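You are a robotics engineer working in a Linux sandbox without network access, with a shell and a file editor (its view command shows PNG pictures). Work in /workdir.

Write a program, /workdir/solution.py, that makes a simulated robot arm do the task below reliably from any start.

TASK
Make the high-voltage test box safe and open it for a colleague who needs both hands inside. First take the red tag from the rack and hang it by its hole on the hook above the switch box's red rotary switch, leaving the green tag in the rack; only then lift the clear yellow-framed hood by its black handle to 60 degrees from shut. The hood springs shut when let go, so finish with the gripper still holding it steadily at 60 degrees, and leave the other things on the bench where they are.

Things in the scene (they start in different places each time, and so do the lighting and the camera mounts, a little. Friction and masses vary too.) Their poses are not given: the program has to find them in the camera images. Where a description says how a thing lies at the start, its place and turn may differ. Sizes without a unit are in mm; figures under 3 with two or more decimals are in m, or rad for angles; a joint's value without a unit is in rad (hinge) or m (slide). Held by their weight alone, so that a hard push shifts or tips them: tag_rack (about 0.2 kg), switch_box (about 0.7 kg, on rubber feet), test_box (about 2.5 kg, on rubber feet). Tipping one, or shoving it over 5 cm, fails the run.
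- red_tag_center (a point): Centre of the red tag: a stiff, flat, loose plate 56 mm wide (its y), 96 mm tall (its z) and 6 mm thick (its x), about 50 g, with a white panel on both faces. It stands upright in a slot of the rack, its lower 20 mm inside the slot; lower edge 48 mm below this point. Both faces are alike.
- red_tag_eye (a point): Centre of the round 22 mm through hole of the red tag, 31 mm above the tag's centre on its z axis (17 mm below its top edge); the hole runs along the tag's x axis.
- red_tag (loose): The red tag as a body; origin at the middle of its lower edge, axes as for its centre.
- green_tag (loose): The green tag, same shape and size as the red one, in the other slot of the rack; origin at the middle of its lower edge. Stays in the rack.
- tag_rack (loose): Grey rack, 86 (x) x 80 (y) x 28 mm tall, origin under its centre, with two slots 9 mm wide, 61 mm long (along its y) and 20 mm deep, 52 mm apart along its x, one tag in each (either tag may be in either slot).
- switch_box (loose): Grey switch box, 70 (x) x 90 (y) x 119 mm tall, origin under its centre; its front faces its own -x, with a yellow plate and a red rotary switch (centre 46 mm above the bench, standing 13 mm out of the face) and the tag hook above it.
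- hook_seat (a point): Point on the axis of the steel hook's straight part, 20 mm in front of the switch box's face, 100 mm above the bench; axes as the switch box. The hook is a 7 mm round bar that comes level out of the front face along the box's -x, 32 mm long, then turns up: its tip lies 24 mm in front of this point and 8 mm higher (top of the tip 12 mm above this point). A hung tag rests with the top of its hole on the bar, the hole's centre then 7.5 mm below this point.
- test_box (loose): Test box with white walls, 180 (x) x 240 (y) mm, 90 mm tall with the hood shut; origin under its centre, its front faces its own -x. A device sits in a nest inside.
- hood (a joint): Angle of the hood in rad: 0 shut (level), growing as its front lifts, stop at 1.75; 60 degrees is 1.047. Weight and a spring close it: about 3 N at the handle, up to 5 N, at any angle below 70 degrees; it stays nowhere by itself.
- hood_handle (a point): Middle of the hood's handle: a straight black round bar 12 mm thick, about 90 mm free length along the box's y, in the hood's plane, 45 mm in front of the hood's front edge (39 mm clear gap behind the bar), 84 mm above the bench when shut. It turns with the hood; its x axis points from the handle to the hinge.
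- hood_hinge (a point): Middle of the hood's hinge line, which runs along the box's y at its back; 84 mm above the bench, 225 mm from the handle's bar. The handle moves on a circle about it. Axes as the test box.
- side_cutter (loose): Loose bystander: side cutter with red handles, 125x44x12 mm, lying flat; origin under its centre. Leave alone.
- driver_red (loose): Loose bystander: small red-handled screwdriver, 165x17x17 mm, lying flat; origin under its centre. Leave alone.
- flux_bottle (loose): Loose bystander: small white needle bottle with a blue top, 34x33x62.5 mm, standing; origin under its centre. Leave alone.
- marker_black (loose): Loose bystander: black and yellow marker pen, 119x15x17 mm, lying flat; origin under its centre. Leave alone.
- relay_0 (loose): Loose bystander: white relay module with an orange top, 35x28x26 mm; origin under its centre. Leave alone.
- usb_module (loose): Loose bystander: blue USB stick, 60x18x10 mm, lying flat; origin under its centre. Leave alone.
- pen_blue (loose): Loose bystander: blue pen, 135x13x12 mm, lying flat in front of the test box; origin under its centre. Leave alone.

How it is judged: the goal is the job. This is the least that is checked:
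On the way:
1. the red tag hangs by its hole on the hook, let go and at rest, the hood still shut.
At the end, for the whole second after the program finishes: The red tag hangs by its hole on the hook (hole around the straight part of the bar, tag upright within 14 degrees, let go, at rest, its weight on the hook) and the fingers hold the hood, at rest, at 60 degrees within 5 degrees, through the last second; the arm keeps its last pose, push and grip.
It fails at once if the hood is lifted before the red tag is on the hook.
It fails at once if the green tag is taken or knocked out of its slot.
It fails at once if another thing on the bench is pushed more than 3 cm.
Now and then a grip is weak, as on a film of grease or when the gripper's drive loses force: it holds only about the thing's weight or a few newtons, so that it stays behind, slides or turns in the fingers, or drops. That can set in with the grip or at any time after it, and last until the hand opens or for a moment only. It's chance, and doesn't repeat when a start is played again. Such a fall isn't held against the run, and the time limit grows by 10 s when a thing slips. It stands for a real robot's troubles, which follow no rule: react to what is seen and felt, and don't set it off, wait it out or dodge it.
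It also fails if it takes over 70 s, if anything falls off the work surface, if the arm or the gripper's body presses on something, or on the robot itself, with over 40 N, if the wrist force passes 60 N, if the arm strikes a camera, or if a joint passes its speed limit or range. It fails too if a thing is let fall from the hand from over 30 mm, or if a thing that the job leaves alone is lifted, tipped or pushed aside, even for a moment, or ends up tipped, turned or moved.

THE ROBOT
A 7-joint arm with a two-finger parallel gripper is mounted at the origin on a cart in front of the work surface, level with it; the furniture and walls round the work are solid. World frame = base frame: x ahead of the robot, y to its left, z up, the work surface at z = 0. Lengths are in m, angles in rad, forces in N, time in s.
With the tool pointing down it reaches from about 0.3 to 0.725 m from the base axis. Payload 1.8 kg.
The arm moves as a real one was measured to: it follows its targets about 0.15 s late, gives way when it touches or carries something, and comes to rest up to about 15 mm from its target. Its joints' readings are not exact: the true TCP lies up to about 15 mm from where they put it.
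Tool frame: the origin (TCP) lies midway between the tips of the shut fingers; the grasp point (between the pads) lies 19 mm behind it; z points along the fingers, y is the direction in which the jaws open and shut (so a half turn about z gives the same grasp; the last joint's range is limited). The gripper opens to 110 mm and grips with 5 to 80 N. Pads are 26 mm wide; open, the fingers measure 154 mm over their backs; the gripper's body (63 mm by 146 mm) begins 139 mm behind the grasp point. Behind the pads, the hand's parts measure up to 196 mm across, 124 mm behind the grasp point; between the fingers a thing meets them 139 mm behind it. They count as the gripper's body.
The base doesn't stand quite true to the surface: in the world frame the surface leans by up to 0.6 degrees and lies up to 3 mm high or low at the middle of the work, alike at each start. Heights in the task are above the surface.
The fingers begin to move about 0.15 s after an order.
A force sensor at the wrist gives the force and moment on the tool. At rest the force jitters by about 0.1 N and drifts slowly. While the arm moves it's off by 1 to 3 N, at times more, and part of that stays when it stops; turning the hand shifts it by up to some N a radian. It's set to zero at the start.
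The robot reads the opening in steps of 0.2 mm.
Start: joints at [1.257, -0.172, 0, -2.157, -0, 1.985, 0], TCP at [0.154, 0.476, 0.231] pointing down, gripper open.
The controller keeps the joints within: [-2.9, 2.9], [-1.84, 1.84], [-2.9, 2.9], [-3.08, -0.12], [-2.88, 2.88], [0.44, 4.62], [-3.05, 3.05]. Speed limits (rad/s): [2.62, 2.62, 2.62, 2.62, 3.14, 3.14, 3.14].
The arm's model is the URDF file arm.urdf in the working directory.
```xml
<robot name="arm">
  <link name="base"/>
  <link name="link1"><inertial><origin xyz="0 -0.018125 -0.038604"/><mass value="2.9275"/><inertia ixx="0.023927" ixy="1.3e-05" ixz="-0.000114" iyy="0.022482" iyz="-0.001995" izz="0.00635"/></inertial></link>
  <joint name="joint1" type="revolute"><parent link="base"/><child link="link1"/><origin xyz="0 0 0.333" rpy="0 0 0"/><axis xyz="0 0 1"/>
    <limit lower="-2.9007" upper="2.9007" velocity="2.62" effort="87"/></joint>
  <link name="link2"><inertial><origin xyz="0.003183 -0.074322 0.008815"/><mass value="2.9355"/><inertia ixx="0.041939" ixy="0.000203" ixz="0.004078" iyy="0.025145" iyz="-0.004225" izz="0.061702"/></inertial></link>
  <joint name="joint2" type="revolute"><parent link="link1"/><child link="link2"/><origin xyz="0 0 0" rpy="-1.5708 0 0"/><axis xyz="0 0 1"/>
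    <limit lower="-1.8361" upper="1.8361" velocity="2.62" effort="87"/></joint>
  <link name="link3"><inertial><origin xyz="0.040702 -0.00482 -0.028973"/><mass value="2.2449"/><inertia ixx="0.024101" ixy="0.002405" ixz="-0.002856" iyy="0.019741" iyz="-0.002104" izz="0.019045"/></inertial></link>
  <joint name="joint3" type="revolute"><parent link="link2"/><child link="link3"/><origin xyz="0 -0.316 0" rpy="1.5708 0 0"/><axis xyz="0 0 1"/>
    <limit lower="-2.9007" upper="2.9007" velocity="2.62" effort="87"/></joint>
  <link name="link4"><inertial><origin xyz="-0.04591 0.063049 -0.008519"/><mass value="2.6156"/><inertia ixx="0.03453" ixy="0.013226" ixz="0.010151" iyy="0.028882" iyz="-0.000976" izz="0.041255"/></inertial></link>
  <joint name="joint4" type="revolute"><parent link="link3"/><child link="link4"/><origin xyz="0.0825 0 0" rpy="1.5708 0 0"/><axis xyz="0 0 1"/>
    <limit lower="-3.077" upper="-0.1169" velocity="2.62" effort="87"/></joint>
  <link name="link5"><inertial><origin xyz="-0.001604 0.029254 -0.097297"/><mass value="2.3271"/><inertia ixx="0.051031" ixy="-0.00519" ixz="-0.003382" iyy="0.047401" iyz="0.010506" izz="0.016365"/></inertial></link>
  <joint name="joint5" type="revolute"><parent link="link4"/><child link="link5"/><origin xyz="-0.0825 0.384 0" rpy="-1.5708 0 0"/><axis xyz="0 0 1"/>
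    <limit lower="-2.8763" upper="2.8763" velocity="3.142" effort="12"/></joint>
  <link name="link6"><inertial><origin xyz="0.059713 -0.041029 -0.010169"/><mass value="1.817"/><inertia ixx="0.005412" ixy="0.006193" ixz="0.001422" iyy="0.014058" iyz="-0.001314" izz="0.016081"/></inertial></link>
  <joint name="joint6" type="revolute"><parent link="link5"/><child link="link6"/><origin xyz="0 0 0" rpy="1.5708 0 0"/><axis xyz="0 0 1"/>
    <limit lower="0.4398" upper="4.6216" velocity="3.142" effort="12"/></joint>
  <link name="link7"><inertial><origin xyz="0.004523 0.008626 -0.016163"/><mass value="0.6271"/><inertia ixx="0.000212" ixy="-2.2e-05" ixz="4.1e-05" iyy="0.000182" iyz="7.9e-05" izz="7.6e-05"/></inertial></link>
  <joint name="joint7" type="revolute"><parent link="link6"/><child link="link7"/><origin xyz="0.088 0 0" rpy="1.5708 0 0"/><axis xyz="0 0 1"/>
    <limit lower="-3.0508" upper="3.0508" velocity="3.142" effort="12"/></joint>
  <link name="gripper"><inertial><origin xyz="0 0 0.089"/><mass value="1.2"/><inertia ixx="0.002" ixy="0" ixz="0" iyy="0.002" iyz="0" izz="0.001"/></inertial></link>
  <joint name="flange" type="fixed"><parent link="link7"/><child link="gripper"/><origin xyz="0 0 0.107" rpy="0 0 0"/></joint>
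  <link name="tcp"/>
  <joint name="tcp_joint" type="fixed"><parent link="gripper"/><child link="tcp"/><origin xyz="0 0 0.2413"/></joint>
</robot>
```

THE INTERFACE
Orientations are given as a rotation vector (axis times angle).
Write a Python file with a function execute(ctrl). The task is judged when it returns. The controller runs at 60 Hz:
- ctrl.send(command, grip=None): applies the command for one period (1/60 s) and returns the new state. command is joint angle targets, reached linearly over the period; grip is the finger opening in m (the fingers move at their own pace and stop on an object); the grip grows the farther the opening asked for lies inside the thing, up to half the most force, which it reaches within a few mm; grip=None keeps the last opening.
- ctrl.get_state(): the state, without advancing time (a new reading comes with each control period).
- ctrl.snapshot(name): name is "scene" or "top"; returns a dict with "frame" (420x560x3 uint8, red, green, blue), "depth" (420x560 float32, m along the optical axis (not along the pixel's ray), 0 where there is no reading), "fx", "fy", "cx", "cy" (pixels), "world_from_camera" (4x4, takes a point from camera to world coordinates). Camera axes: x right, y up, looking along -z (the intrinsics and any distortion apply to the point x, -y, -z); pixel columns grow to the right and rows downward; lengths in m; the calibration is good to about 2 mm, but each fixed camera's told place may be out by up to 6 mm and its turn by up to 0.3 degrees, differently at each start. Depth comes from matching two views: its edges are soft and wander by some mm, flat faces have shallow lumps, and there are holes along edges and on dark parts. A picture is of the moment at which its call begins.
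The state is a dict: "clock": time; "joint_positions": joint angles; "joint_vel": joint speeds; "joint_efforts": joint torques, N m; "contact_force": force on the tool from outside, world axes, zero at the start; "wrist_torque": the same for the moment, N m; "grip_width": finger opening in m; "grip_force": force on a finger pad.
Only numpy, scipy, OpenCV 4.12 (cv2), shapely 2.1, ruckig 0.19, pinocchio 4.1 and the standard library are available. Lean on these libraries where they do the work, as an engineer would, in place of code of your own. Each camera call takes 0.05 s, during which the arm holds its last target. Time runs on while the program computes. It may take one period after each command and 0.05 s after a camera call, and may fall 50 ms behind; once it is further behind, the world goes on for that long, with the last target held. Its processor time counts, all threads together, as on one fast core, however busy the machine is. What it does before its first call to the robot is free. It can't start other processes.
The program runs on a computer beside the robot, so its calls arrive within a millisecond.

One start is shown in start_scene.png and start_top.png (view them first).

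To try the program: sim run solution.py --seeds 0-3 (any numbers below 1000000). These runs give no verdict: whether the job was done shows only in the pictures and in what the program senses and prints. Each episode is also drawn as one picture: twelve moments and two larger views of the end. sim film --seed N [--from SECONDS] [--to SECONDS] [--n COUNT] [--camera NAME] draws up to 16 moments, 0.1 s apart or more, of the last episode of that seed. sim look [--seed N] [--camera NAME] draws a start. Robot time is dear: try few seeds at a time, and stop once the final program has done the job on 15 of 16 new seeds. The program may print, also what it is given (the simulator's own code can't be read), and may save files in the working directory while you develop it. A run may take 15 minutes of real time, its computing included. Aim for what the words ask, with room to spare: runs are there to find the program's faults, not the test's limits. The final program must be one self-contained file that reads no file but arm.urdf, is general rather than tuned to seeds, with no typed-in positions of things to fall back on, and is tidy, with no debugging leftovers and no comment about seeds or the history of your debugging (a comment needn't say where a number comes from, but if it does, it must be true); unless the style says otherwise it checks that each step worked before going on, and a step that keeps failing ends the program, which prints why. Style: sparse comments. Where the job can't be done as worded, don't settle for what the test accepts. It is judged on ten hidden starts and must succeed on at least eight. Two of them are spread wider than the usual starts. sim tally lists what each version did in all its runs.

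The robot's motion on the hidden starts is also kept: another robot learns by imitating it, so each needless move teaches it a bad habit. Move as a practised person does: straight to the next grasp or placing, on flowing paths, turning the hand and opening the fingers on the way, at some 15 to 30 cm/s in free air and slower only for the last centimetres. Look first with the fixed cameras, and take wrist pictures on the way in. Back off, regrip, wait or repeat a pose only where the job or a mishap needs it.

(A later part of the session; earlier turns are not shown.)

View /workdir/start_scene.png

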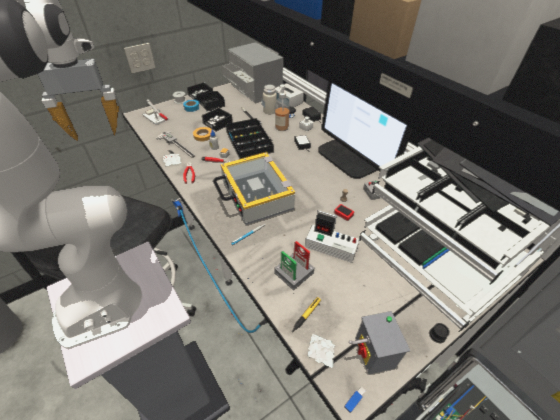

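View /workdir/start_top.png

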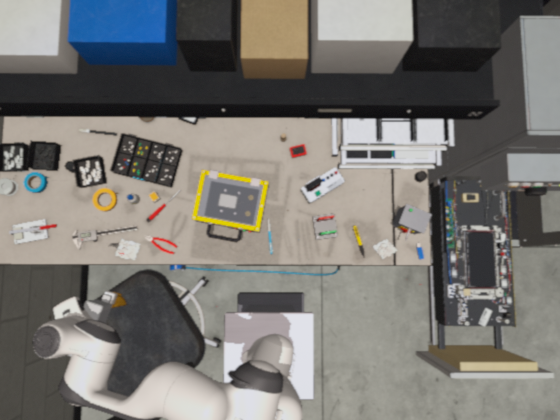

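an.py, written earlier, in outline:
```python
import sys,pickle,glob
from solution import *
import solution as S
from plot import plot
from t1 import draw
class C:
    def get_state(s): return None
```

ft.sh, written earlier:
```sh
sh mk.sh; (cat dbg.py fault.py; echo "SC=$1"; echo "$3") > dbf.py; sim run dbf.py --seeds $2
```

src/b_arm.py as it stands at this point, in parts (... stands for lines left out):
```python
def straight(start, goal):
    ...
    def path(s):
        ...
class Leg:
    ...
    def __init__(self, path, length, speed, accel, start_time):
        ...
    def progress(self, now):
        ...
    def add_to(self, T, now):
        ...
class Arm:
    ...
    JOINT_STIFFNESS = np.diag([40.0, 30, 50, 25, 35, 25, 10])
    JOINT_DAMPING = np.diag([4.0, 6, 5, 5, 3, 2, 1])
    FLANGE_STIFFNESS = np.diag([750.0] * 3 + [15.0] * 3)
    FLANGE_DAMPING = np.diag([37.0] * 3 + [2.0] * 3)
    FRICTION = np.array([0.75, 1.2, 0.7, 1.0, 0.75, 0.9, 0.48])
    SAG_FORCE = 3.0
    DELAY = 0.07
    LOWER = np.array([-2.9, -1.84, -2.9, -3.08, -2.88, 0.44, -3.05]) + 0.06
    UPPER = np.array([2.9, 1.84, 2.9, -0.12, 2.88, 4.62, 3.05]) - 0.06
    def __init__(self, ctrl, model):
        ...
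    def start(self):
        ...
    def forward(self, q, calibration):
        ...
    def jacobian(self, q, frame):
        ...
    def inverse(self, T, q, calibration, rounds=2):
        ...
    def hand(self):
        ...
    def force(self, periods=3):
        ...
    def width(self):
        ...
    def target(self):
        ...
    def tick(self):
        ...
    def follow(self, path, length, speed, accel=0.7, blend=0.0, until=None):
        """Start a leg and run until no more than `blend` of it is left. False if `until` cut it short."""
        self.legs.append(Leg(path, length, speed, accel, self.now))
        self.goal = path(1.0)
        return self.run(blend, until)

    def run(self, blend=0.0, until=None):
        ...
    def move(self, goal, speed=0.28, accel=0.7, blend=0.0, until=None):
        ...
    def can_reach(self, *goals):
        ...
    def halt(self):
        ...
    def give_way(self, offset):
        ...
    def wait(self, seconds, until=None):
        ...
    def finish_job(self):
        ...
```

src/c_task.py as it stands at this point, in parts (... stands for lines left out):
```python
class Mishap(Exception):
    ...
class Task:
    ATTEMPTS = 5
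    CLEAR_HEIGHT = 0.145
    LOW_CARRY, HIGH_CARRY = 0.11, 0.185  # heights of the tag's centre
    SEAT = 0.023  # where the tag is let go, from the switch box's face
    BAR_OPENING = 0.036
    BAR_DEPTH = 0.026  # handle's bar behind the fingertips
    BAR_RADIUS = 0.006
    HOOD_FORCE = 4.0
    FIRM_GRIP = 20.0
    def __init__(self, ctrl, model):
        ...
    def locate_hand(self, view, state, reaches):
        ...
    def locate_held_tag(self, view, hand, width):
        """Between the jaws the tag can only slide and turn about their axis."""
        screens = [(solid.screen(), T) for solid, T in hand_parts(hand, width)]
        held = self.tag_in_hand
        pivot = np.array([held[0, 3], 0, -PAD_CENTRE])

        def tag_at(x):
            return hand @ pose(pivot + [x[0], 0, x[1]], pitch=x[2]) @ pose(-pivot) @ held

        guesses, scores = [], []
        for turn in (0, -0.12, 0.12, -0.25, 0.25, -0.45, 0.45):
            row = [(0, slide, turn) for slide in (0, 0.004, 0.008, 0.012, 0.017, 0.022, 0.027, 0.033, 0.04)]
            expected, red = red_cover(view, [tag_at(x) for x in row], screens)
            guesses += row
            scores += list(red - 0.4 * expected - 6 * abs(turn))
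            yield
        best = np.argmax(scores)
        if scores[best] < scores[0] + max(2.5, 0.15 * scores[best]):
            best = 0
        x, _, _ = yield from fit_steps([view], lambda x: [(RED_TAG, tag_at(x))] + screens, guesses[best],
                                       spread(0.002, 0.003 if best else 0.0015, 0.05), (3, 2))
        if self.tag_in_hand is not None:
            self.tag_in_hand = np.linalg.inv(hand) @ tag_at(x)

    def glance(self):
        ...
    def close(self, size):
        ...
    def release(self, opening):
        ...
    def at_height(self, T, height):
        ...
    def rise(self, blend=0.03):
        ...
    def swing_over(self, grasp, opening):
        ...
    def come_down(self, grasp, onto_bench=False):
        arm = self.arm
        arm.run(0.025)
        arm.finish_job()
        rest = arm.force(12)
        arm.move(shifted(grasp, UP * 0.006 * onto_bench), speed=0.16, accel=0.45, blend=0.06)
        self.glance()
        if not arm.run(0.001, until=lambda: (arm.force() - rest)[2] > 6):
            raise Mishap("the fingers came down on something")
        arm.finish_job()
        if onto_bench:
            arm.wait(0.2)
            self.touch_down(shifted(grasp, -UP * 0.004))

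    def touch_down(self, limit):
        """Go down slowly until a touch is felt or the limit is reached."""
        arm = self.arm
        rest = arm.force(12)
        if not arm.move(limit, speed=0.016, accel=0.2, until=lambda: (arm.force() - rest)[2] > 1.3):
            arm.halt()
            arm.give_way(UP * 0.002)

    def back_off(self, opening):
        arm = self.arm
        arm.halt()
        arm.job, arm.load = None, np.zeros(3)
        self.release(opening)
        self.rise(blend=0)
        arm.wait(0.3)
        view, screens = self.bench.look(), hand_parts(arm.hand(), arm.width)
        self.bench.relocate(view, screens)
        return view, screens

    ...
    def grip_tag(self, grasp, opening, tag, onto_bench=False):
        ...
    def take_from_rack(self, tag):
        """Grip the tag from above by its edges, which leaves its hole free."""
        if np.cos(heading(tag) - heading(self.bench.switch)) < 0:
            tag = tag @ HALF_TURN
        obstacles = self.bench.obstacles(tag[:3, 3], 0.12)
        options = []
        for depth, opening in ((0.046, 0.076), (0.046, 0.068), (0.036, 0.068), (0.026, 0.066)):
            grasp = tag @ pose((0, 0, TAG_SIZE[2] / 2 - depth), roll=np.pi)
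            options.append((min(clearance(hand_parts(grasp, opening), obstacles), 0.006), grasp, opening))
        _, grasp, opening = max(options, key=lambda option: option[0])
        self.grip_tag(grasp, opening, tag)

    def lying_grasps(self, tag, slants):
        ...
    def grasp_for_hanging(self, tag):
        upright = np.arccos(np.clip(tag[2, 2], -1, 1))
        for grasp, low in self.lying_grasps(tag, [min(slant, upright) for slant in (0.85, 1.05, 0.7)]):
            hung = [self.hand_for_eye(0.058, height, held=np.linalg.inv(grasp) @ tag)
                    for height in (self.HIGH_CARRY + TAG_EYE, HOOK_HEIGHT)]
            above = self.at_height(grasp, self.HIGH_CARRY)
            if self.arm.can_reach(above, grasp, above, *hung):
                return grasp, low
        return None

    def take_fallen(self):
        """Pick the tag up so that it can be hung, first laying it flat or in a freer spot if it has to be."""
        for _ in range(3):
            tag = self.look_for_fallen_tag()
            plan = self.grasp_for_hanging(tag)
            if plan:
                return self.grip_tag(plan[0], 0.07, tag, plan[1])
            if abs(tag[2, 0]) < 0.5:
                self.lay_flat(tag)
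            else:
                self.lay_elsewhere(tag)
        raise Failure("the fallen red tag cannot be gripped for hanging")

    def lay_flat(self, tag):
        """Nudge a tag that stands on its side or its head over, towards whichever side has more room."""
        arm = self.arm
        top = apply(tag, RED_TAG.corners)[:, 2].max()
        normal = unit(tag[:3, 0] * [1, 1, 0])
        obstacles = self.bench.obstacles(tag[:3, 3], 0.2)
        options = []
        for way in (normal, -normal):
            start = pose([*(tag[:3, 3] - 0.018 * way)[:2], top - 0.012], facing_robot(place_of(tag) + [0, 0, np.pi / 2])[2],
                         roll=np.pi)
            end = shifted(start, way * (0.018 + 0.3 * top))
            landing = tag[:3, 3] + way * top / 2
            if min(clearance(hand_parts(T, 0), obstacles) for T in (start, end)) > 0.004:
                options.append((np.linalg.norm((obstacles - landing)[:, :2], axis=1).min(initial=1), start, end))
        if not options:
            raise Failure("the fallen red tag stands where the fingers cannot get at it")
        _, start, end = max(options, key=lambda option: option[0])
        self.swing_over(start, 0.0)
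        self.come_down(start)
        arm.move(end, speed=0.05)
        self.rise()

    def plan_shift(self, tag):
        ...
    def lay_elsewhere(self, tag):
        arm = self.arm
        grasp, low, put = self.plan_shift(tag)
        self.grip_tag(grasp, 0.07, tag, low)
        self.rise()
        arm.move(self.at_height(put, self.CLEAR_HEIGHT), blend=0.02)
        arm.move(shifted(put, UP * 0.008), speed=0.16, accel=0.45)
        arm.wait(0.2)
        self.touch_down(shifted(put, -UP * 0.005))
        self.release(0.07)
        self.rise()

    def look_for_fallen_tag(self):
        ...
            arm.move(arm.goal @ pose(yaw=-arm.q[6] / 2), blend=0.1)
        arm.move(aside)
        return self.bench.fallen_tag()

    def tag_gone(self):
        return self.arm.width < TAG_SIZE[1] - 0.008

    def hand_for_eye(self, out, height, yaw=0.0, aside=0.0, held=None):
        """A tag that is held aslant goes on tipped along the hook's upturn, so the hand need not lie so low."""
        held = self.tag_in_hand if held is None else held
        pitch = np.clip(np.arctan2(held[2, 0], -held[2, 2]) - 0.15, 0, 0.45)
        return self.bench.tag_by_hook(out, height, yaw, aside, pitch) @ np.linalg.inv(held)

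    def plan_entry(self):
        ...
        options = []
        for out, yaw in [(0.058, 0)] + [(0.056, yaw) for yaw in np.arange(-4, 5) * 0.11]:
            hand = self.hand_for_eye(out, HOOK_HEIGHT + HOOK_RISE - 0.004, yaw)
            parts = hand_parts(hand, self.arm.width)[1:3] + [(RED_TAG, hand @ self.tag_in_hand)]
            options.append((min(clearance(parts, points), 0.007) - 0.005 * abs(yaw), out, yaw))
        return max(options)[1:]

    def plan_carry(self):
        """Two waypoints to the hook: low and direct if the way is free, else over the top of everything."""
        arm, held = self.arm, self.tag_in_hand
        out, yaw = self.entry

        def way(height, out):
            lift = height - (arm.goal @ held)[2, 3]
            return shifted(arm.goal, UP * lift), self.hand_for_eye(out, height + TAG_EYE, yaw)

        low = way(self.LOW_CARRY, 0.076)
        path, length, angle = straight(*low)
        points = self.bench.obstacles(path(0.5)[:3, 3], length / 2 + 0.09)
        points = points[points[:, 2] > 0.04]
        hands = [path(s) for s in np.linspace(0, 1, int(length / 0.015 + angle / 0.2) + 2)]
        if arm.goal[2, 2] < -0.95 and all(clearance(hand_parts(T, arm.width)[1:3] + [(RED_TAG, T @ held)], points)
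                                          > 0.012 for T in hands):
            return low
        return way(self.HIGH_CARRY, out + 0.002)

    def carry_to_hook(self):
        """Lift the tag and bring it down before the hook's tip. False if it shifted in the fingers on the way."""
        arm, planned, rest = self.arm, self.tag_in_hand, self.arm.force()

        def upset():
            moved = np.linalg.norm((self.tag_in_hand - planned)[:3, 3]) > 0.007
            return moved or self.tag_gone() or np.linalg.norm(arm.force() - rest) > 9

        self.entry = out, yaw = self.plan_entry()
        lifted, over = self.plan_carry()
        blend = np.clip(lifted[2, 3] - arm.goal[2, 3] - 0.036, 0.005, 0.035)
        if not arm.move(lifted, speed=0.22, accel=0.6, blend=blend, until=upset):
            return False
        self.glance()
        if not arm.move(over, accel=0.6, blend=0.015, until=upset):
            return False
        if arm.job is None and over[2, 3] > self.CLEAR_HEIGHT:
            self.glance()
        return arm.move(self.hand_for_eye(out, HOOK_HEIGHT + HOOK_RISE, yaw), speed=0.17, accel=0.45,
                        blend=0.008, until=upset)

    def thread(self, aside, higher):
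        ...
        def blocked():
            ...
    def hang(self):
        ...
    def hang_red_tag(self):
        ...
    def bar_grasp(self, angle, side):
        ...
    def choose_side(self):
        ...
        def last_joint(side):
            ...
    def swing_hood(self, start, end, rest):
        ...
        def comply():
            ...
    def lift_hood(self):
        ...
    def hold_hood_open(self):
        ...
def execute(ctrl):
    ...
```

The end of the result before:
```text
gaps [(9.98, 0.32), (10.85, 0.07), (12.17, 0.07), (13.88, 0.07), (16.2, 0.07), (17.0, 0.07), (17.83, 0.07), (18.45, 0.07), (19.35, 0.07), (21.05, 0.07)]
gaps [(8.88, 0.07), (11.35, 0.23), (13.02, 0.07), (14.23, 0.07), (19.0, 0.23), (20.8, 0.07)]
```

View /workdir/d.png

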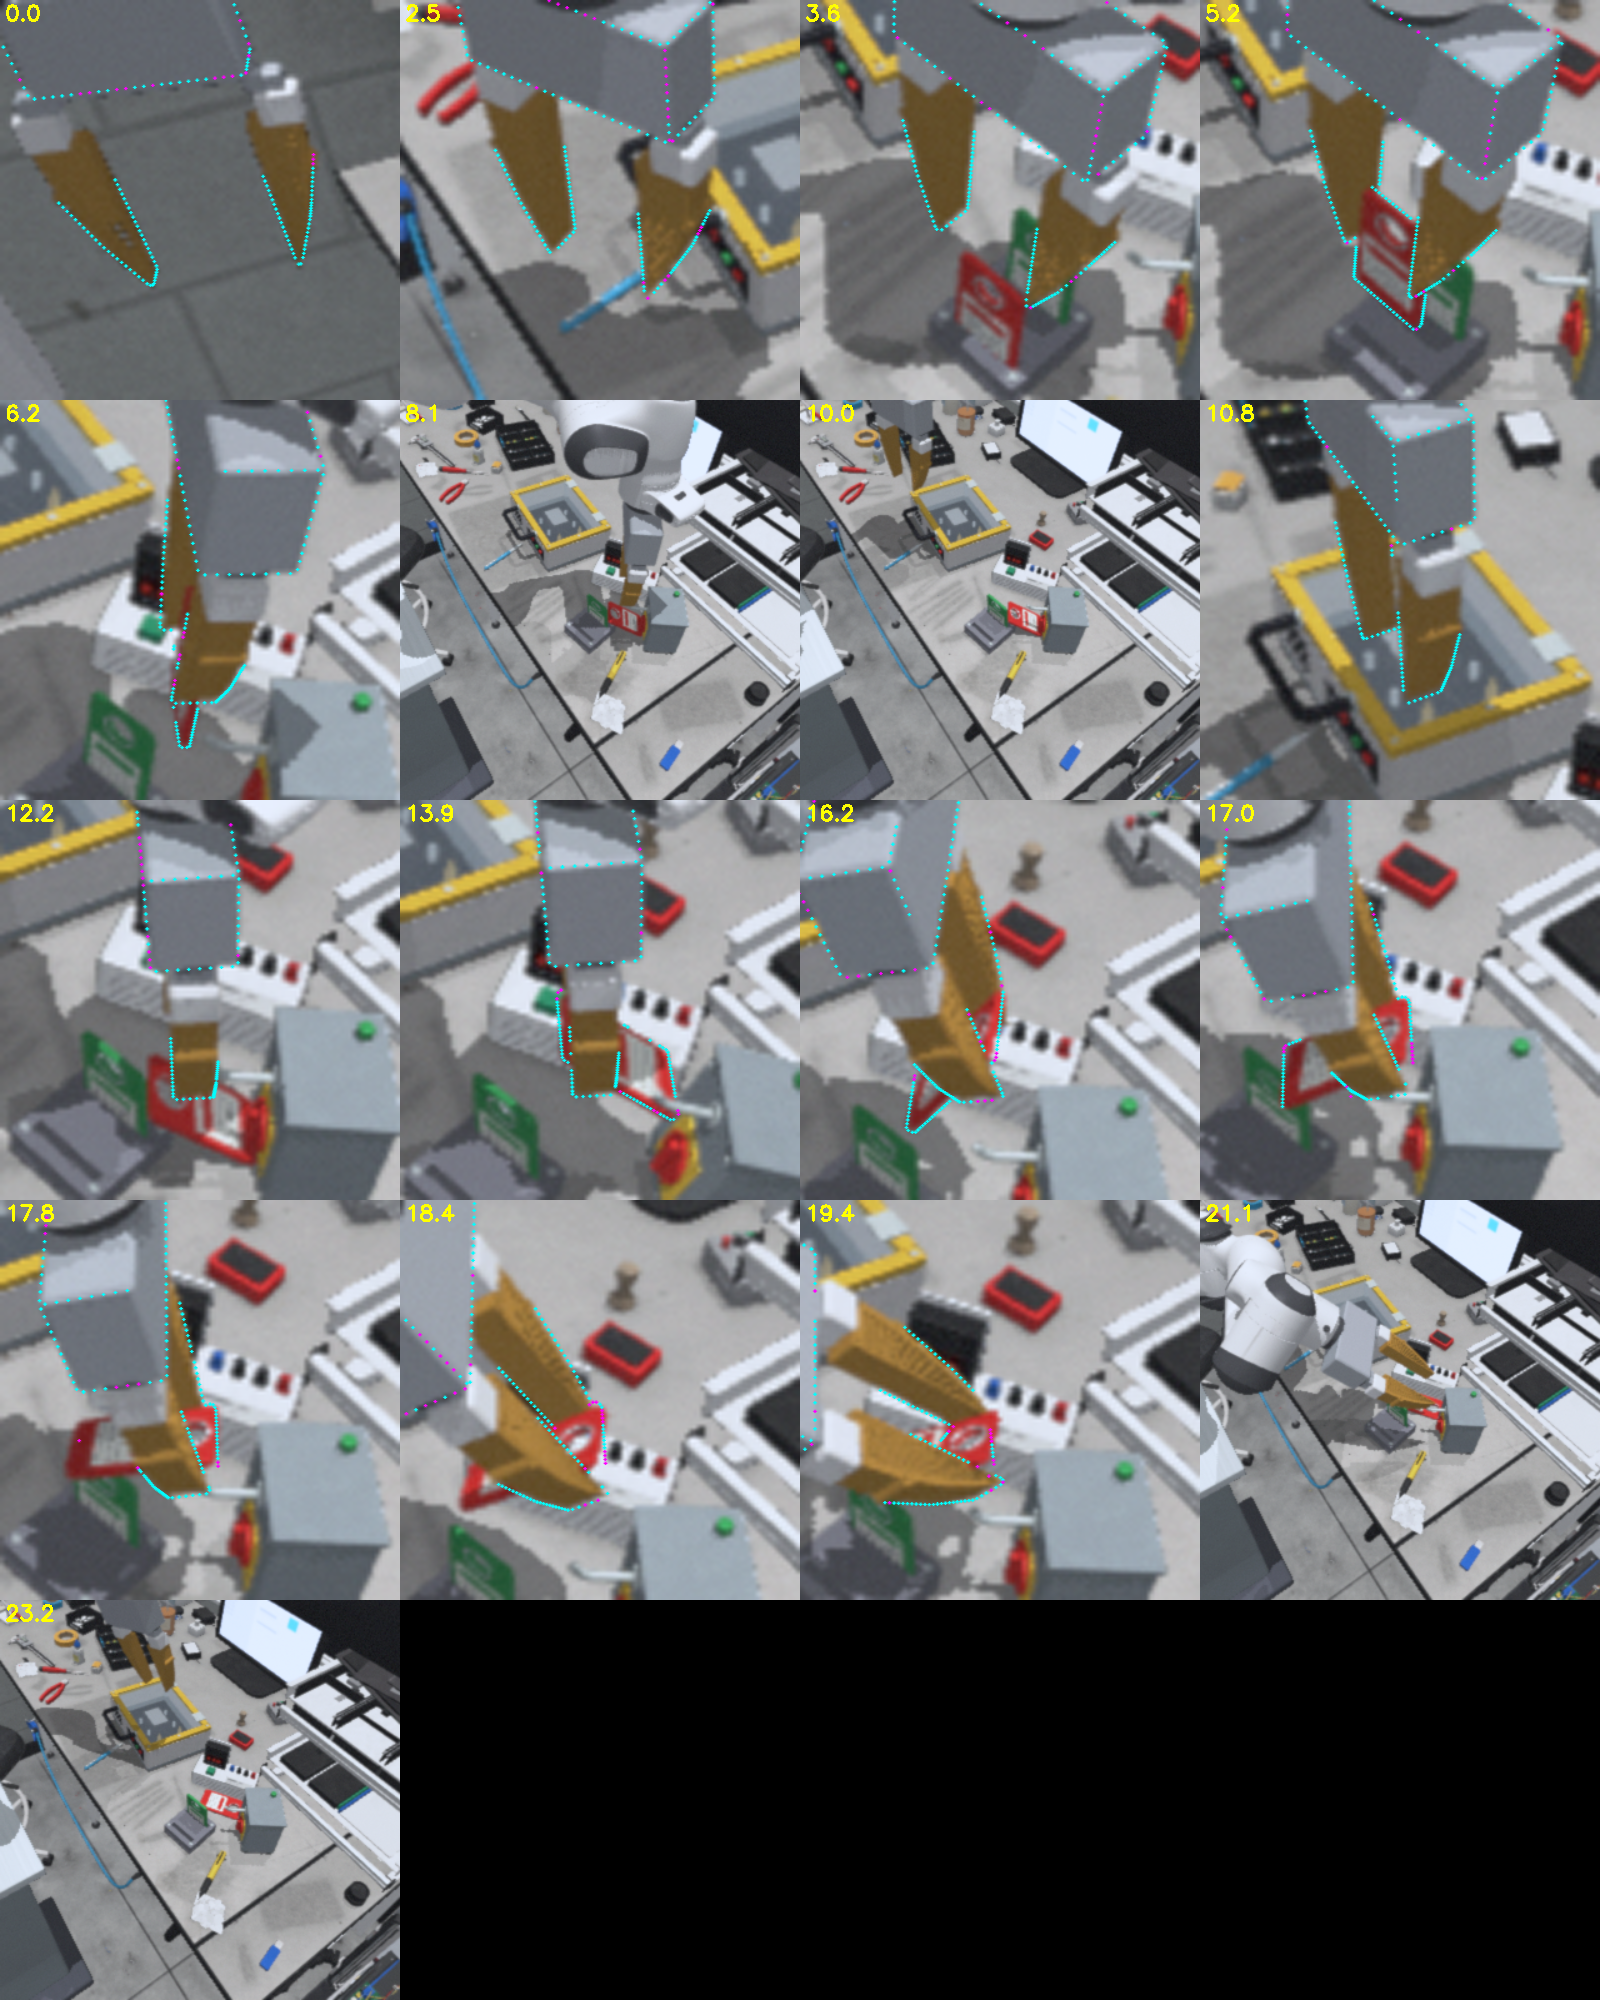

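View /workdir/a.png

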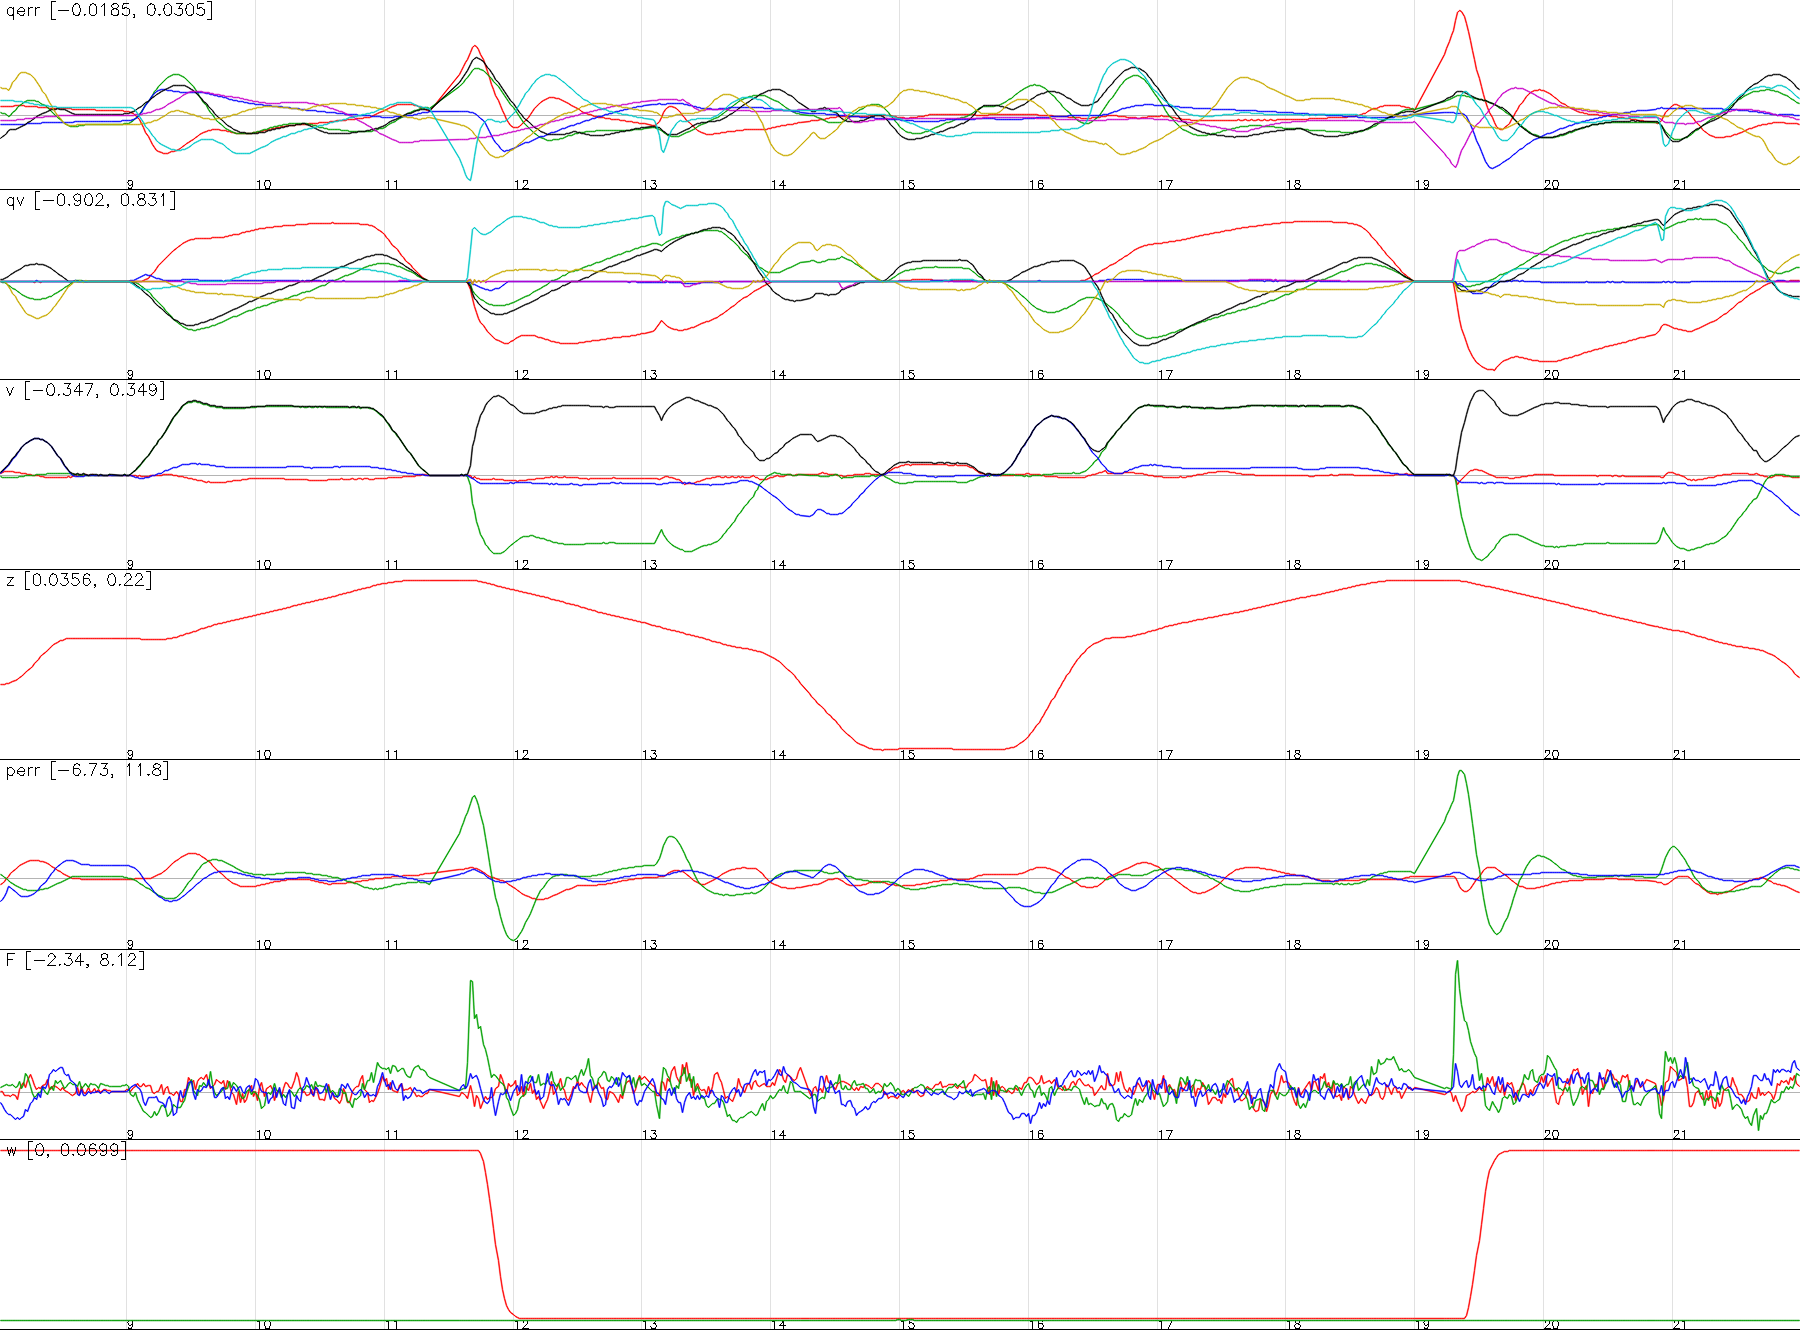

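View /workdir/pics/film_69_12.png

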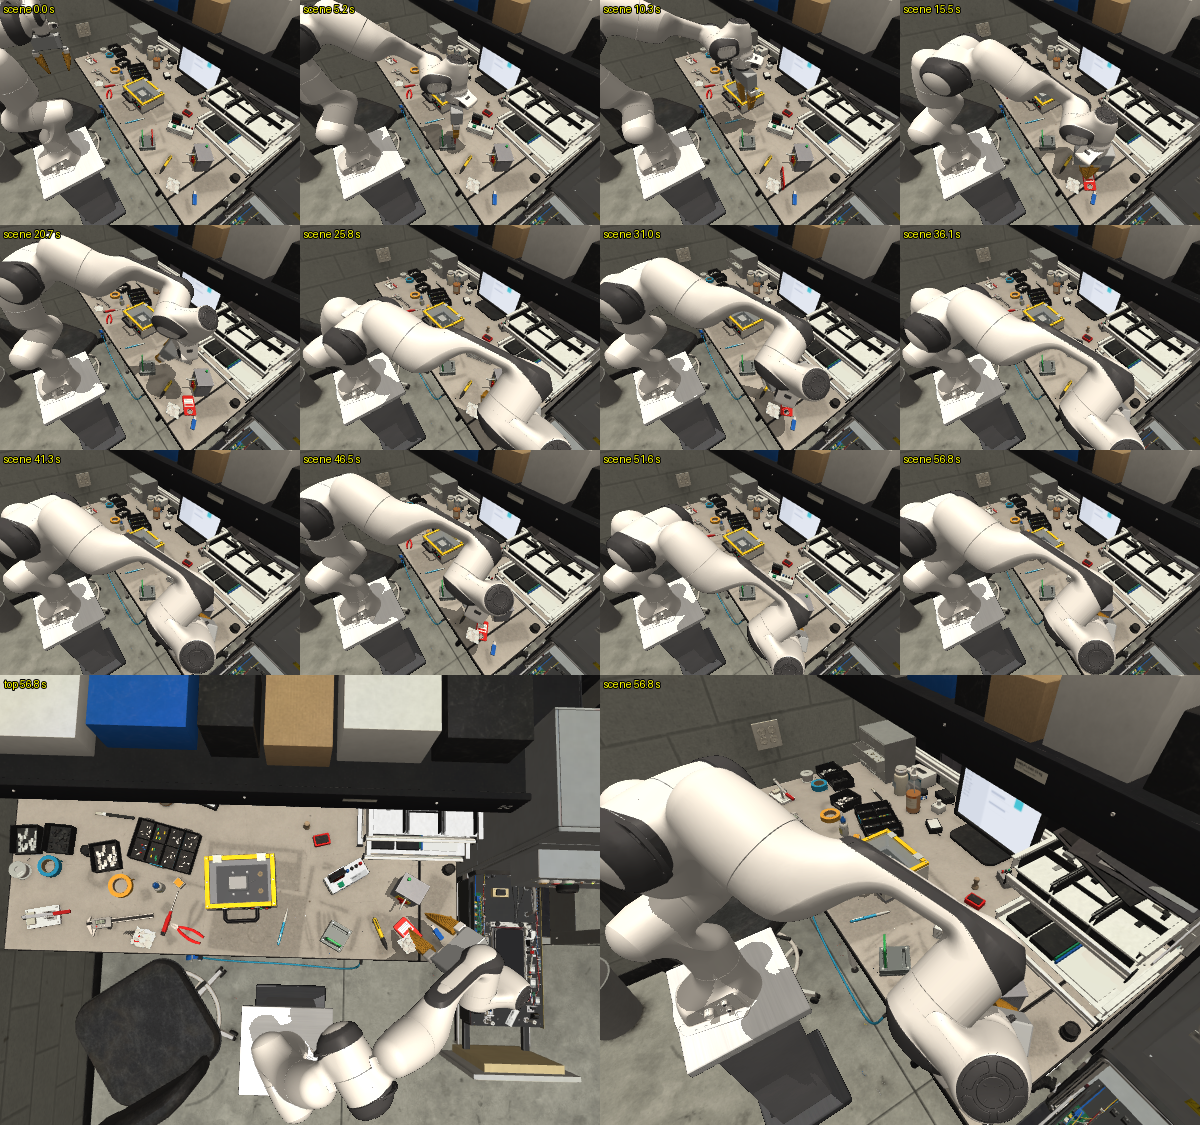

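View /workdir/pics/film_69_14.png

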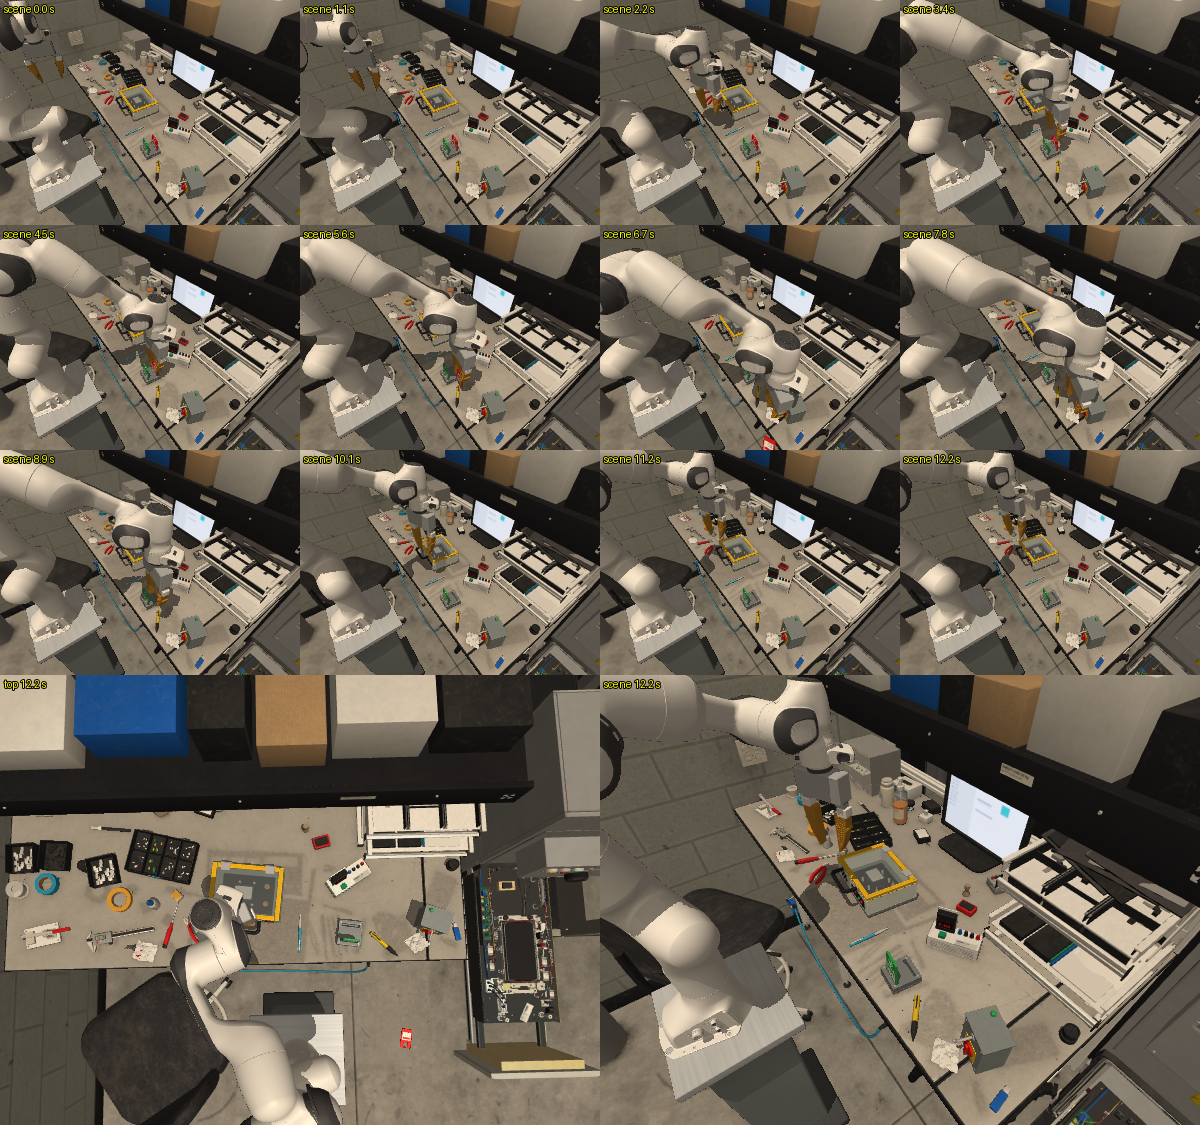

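```bash
cd /workdir; cat > t12.py <<'E'
from an import *
for k in sys.argv[1:]:
    L=get(k);log=L['log'];g=np.array([l[4] if l[4] is not None else 1 for l in log])
    for i in np.nonzero((g[1:]==.044)&(g[:-1]!=.044))[0]:
        if log[i][1]['clock']<8: continue
        print(k,'t%.1f'%log[i][1]['clock'])
        for j in (-50,-30,-20,-12,-4,2,5,8,12,20,50):
            l=log[i+j];H=arm.forward(l[1]['joint_positions'],l[3]);tips=apply(H,[(x,y,0) for x in (-.013,.013) for y in (-.03,.03)])
            print('  ',j,'tilt %.0f'%np.degrees(np.arccos(-H[2,2])),(np.sort(tips[:,2])[:2]*1000).round(1),l[1]['contact_force'].round(1),'%.1f %.1f'%(l[1]['grip_width']*1000,l[1]['grip_force']))
E
python t12.py 308370 | head -24; python t12.py 413733
```

```text
308370 t23.9
   -50 tilt 41 [6.2 6.2] [ 0.3 -0.1  0.4] 69.9 0.0
   -30 tilt 41 [1.7 1.9] [0.2 0.3 0.2] 69.9 0.0
   -20 tilt 41 [-1.7 -1.5] [0.5 0.1 0.1] 69.9 0.0
   -12 tilt 41 [-3.2 -2.9] [ 0.3  0.1 -0.1] 69.9 0.0
   -4 tilt 41 [-3.1 -2.9] [0.5 0.1 0.1] 69.9 0.0
   2 tilt 41 [-3.1 -2.9] [0.4 0.2 0.1] 66.0 0.0
   5 tilt 41 [-3.1 -2.9] [0.5 0.2 0.1] 61.2 0.0
   8 tilt 41 [-3.1 -2.9] [0.6 0.  0.1] 55.9 0.0
   12 tilt 41 [-3.  -2.8] [0.5 0.1 0.2] 47.7 8.6
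   20 tilt 41 [-2.2 -2.1] [0.5 0.1 1.5] 44.3 1.7
   50 tilt 41 [-2. -2.] [0.8 0.  2. ] 69.8 0.8
308370 t33.8
   -50 tilt 41 [6. 6.] [0.3 0.1 0.2] 69.9 0.0
   -30 tilt 41 [2.2 2.3] [0.3 0.1 0.3] 69.9 0.0
   -20 tilt 41 [-1.5 -1.4] [0.2 0.1 0.1] 69.9 0.0
   -12 tilt 41 [-3.2 -3.1] [ 0.4  0.  -0.4] 69.9 0.0
   -4 tilt 41 [-3.2 -3. ] [0.5 0.  0. ] 69.9 0.0
   2 tilt 41 [-3.2 -3. ] [0.4 0.  0.1] 66.0 0.0
   5 tilt 41 [-3.2 -3. ] [ 0.4 -0.   0.2] 61.2 0.0
   8 tilt 41 [-3.2 -3. ] [ 0.7 -0.4  0.2] 55.9 0.1
   12 tilt 41 [-3.1 -3. ] [0.4 0.2 0.4] 47.9 11.6
   20 tilt 41 [-2.6 -2.5] [ 0.8 -0.1  2.7] 44.3 3.3
   50 tilt 41 [-1.8 -1.7] [ 0.9 -0.3  2.4] 69.8 1.1
413733 t15.2
   -50 tilt 0 [5.7 5.7] [ 0.1 -0.7  0.1] 69.9 0.0
   -30 tilt 0 [4.7 4.8] [ 0.2 -0.7  0.2] 69.9 0.0
   -20 tilt 0 [1.8 1.8] [ 0.2 -0.6  0.5] 69.9 0.0
   -12 tilt 0 [-1.2 -1.2] [ 0.3 -0.7  0.8] 69.9 0.4
   -4 tilt 0 [-0.8 -0.8] [ 3.2 -2.7  3.6] 69.9 0.0
   2 tilt 0 [-0.6 -0.6] [ 0.2 -0.5 -0.1] 66.0 0.0
   5 tilt 0 [-0.6 -0.6] [ 0.1 -0.4  0.1] 61.2 0.0
   8 tilt 0 [-0.6 -0.6] [-0.2 -0.9 -0.1] 55.9 0.3
   12 tilt 0 [-0.6 -0.6] [ 0.2 -0.6  0. ] 52.8 40.5
   20 tilt 0 [-0.6 -0.6] [ 0.1 -0.6 -0. ] 52.8 40.5
   50 tilt 0 [70.1 70.1] [-0.7 -2.   0.5] 52.8 40.5
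413733 t29.4
   -50 tilt 41 [5.7 5.7] [-0.5 -0.4 -0.1] 69.9 0.0
   -30 tilt 41 [4.1 4.2] [-0.7 -0.4  0.1] 69.9 0.0
   -20 tilt 41 [0.8 0.9] [-0.8 -0.7  0.1] 69.9 0.0
   -12 tilt 41 [-1.7 -1.6] [-0.9 -0.6  1.1] 69.9 0.7
   -4 tilt 41 [-1.4 -1.4] [-0.8 -0.   2. ] 69.9 0.3
   2 tilt 41 [-0.9 -0.9] [-0.6 -0.4 -0.1] 66.0 0.1
   5 tilt 41 [-0.9 -0.9] [-0.4 -0.7  0.4] 61.2 0.1
   8 tilt 41 [-0.9 -0.9] [-0.9 -0.1  0.2] 55.9 0.2
   12 tilt 41 [-0.9 -0.9] [-0.9 -0.1  0.8] 49.8 40.6
   20 tilt 41 [-0.9 -0.9] [-0.5 -0.6  0.6] 49.8 40.5
   50 tilt 41 [62.8 63.2] [-0.7 -0.9 -0.9] 49.6 40.5
```

```bash
cd /workdir; python - <<'E'
s=open('src/b_arm.py').read()
s=s.replace('''        self.legs.append(Leg(''','''        if not self.legs:
            self.now = self.ctrl.get_state()["clock"]
        self.legs.append(Leg(''')
open('src/b_arm.py','w').write(s)
s=open('src/c_task.py').read()
s=s.replace('''        pivot = np.array([held[0, 3], 0, -PAD_CENTRE])
''','''        pivot = apply(np.linalg.inv(held), [0, 0, -PAD_CENTRE])[2]
''').replace("return hand @ pose(pivot + [x[0], 0, x[1]], pitch=x[2]) @ pose(-pivot) @ held","return hand @ held @ pose((x[0], 0, pivot - x[1]), pitch=x[2]) @ pose((0, 0, -pivot))")
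s=s.replace("self.touch_down(shifted(grasp, -UP * 0.004))","self.touch_down(shifted(grasp, -UP * 0.012), 0.001)")
s=s.replace("def touch_down(self, limit):","def touch_down(self, limit, ease=0.002):").replace("arm.give_way(UP * 0.002)","arm.give_way(UP * ease)")
s=s.replace("return self.arm.width < TAG_SIZE[1] - 0.008","return self.arm.width < TAG_SIZE[1] - 0.0095")
s=s.replace("(0.85, 1.05, 0.7)","(1.0, 0.85, 0.7)")
s=s.replace("if not arm.move(over, accel=0.6,","if not arm.move(over, speed=0.2, accel=0.6,")
s=s.replace('''                return self.grip_tag(plan[0], 0.07, tag, plan[1])
''','''                return self.grip_fallen(tag, *plan)
''').replace('''        self.grip_tag(grasp, 0.07, tag, low)
''','''        self.grip_fallen(tag, grasp, low)
''')
s=s.replace('''    def take_fallen(self):''','''    def grip_fallen(self, tag, grasp, onto_bench):
        """Grip a fallen tag, and draw it out if it lies under the hook."""
        self.grip_tag(grasp, 0.07, tag, onto_bench)
        obstacles = self.bench.obstacles(tag[:3, 3], 0.2)
        obstacles = obstacles[obstacles[:, 2] > 0.02]

        def room(offset):
            hands = [shifted(grasp, offset + UP * lift) for lift in np.arange(0.01, 0.13, 0.008)]
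            return min(0.006, *(clearance(self.held_parts(T), obstacles) for T in hands))

        offsets = [np.zeros(3)] + [self.bench.switch[:3, :2] @ way * reach for reach in (0.02, 0.04, 0.06)
                                   for way in ((-1, 0), (0, 1), (0, -1))]
        offset = max(offsets, key=room)
        if offset.any():
            self.arm.move(shifted(self.arm.goal, offset + UP * 0.015), speed=0.1, accel=0.4)

    def take_fallen(self):''')
s=s.replace('''    def hand_for_eye(''','''    def held_parts(self, hand):
        return hand_parts(hand, self.arm.width)[1:3] + [(RED_TAG, hand @ self.tag_in_hand)]

    def hand_for_eye(''')
a=s.index("        options = []\n        for out, yaw in [(0.058");b=s.index("    def plan_carry")
s=s[:a]+'''        slanted = self.tag_in_hand[2, 2] > -0.95
        options = []
        for out, yaw in [(0.058, 0)] + [(0.056, yaw) for yaw in np.arange(-4, 5) * 0.11]:
            hand = self.hand_for_eye(out, HOOK_HEIGHT + HOOK_RISE - 0.004, yaw)
            room = min(clearance(self.held_parts(shifted(hand, UP * lift)), points)
                       for lift in (np.arange(0, 0.09, 0.01) if slanted else [0]))
            options.append((min(room, 0.007) - 0.005 * abs(yaw), room, out, yaw))
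        _, room, out, yaw = max(options)
        if slanted and room < 0:
            raise Failure("held aslant, the red tag has no way to the hook past the green one")
        return out, yaw

'''+s[b:]
s=s.replace('''        if arm.goal[2, 2] < -0.95 and all(clearance(hand_parts(T, arm.width)[1:3] + [(RED_TAG, T @ held)], points)
                                          > 0.012 for T in hands):
            return low
        return way(self.HIGH_CARRY, out + 0.002)
''','''        upright = max(low[0][2, 2], low[1][2, 2]) < -0.97 and held[2, 2] < -0.95
        if upright and all(clearance(self.held_parts(T), points) > 0.012 for T in hands):
            return low
        high = way(self.HIGH_CARRY, out + 0.002)
        if not upright and not arm.can_reach(*high, self.hand_for_eye(out, HOOK_HEIGHT, yaw)):
            raise Failure("the arm cannot bring the red tag to the hook the way it sits in the fingers")
        return high
''')
s=s.replace('''            arm.halt()
            if self.tag_gone():
                raise Mishap("the tag slipped out of the fingers")
            print("The tag shifted''','''            arm.halt()
            if self.tag_gone():
                raise Mishap("the tag slipped out of the fingers")
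            print("The tag shifted''')
open('src/c_task.py','w').write(s)
E
sh ft.sh "dict(mid=1.7)" 12-15 | grep -v drawn
```

```text
seed 12: ran (17.72 s)
  peaks (forces smoothed over 0.04 s; joint_speed as a share of its limit): {'wrist_N': 5.78, 'joint_speed': 0.33}
  printed:
    t0.0 dhand [-4.4 -9.5 -4.9] 
    t2.2 dhand [-3.8  4.7 -6.3] 
    t4.7 dhand [-0.  -1.1  0.5] ('tag', [-0.8, -0.0, 0.7], 0.02)
    EMULATED mid 6.0
    t6.3 dhand [1.4 2.8 1.4] ('tag', [-4.6, 0.0, 41.3], 0.13)
    Done: the red tag hangs on the hook and the hood is held at 59.2 degrees.
    data/r_220689208.pkl end 16.4
seed 13: ran (15.74 s, 0.23 s of it while the program computed)
  peaks (forces smoothed over 0.04 s; joint_speed as a share of its limit): {'wrist_N': 3.22, 'joint_speed': 0.48}
  printed:
    t0.0 dhand [ -7.    0.3 -10.1] 
    t2.6 dhand [-4.   4.9 -3.4] 
    t5.3 dhand [0.2 0.4 0.1] ('tag', [-0.5, 0.0, 0.7], 0.0)
    EMULATED mid 6.3
    t6.1 dhand [-0.1  0.4  0.6] ('tag', [0.6, 0.0, 0.9], 0.0)
    Mishap: the tag slipped out of the fingers.
    Stopped: held aslant, the red tag has no way to the hook past the green one.
    data/r_220695763.pkl end 14.4
seed 14: ran (12.31 s, 0.06 s of it while the program computed)
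  peaks (forces smoothed over 0.04 s; joint_speed as a share of its limit): {'wrist_N': 2.36, 'joint_speed': 0.32}
  printed:
    t0.0 dhand [-9.8  0.1 -3.5] 
    t2.4 dhand [-6.   4.3  0.4] 
    t4.9 dhand [0.1 0.4 0.2] ('tag', [-0.5, 0.0, 0.7], -0.0)
    EMULATED mid 6.1
    Mishap: the tag slipped out of the fingers.
    Stopped: cannot find the red tag on the bench after it slipped.
    data/r_220670743.pkl end 11.0
seed 15: ran (45.57 s, 0.55 s of it while the program computed)
  peaks (forces smoothed over 0.04 s; joint_speed as a share of its limit): {'wrist_N': 8.16, 'joint_speed': 0.51}
  printed:
    t0.0 dhand [-3.7  0.3 -9. ] 
    t2.1 dhand [-6.6  5.2 -0.2] 
    t4.7 dhand [-0.6 -0.3 -1.9] ('tag', [-0.1, -0.0, 0.9], 0.01)
    EMULATED mid 5.9
    t6.4 dhand [1.1 1.2 0.9] ('tag', [1.8, 0.0, 40.9], -0.11)
    Mishap: the tag slipped out of the fingers.
    Mishap: the tag is not on the hook.
    t32.6 dhand [-0.7 -1.8 -1.7] ('tag', [-7.7, -0.0, 12.3], 0.76)
    t34.6 dhand [ 0.3  2.8 -1. ] ('tag', [-8.2, -0.0, 11.8], 0.75)
    t35.5 dhand [ 0.2 -0.2  0.7] ('tag', [-8.4, -0.0, 11.7], 0.74)
    t39.6 dhand [ 2.4 -0.4 -4.3] 
    Done: the red tag hangs on the hook and the hood is held at 60.6 degrees.
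    data/r_220854832.pkl end 44.2
4 run
```

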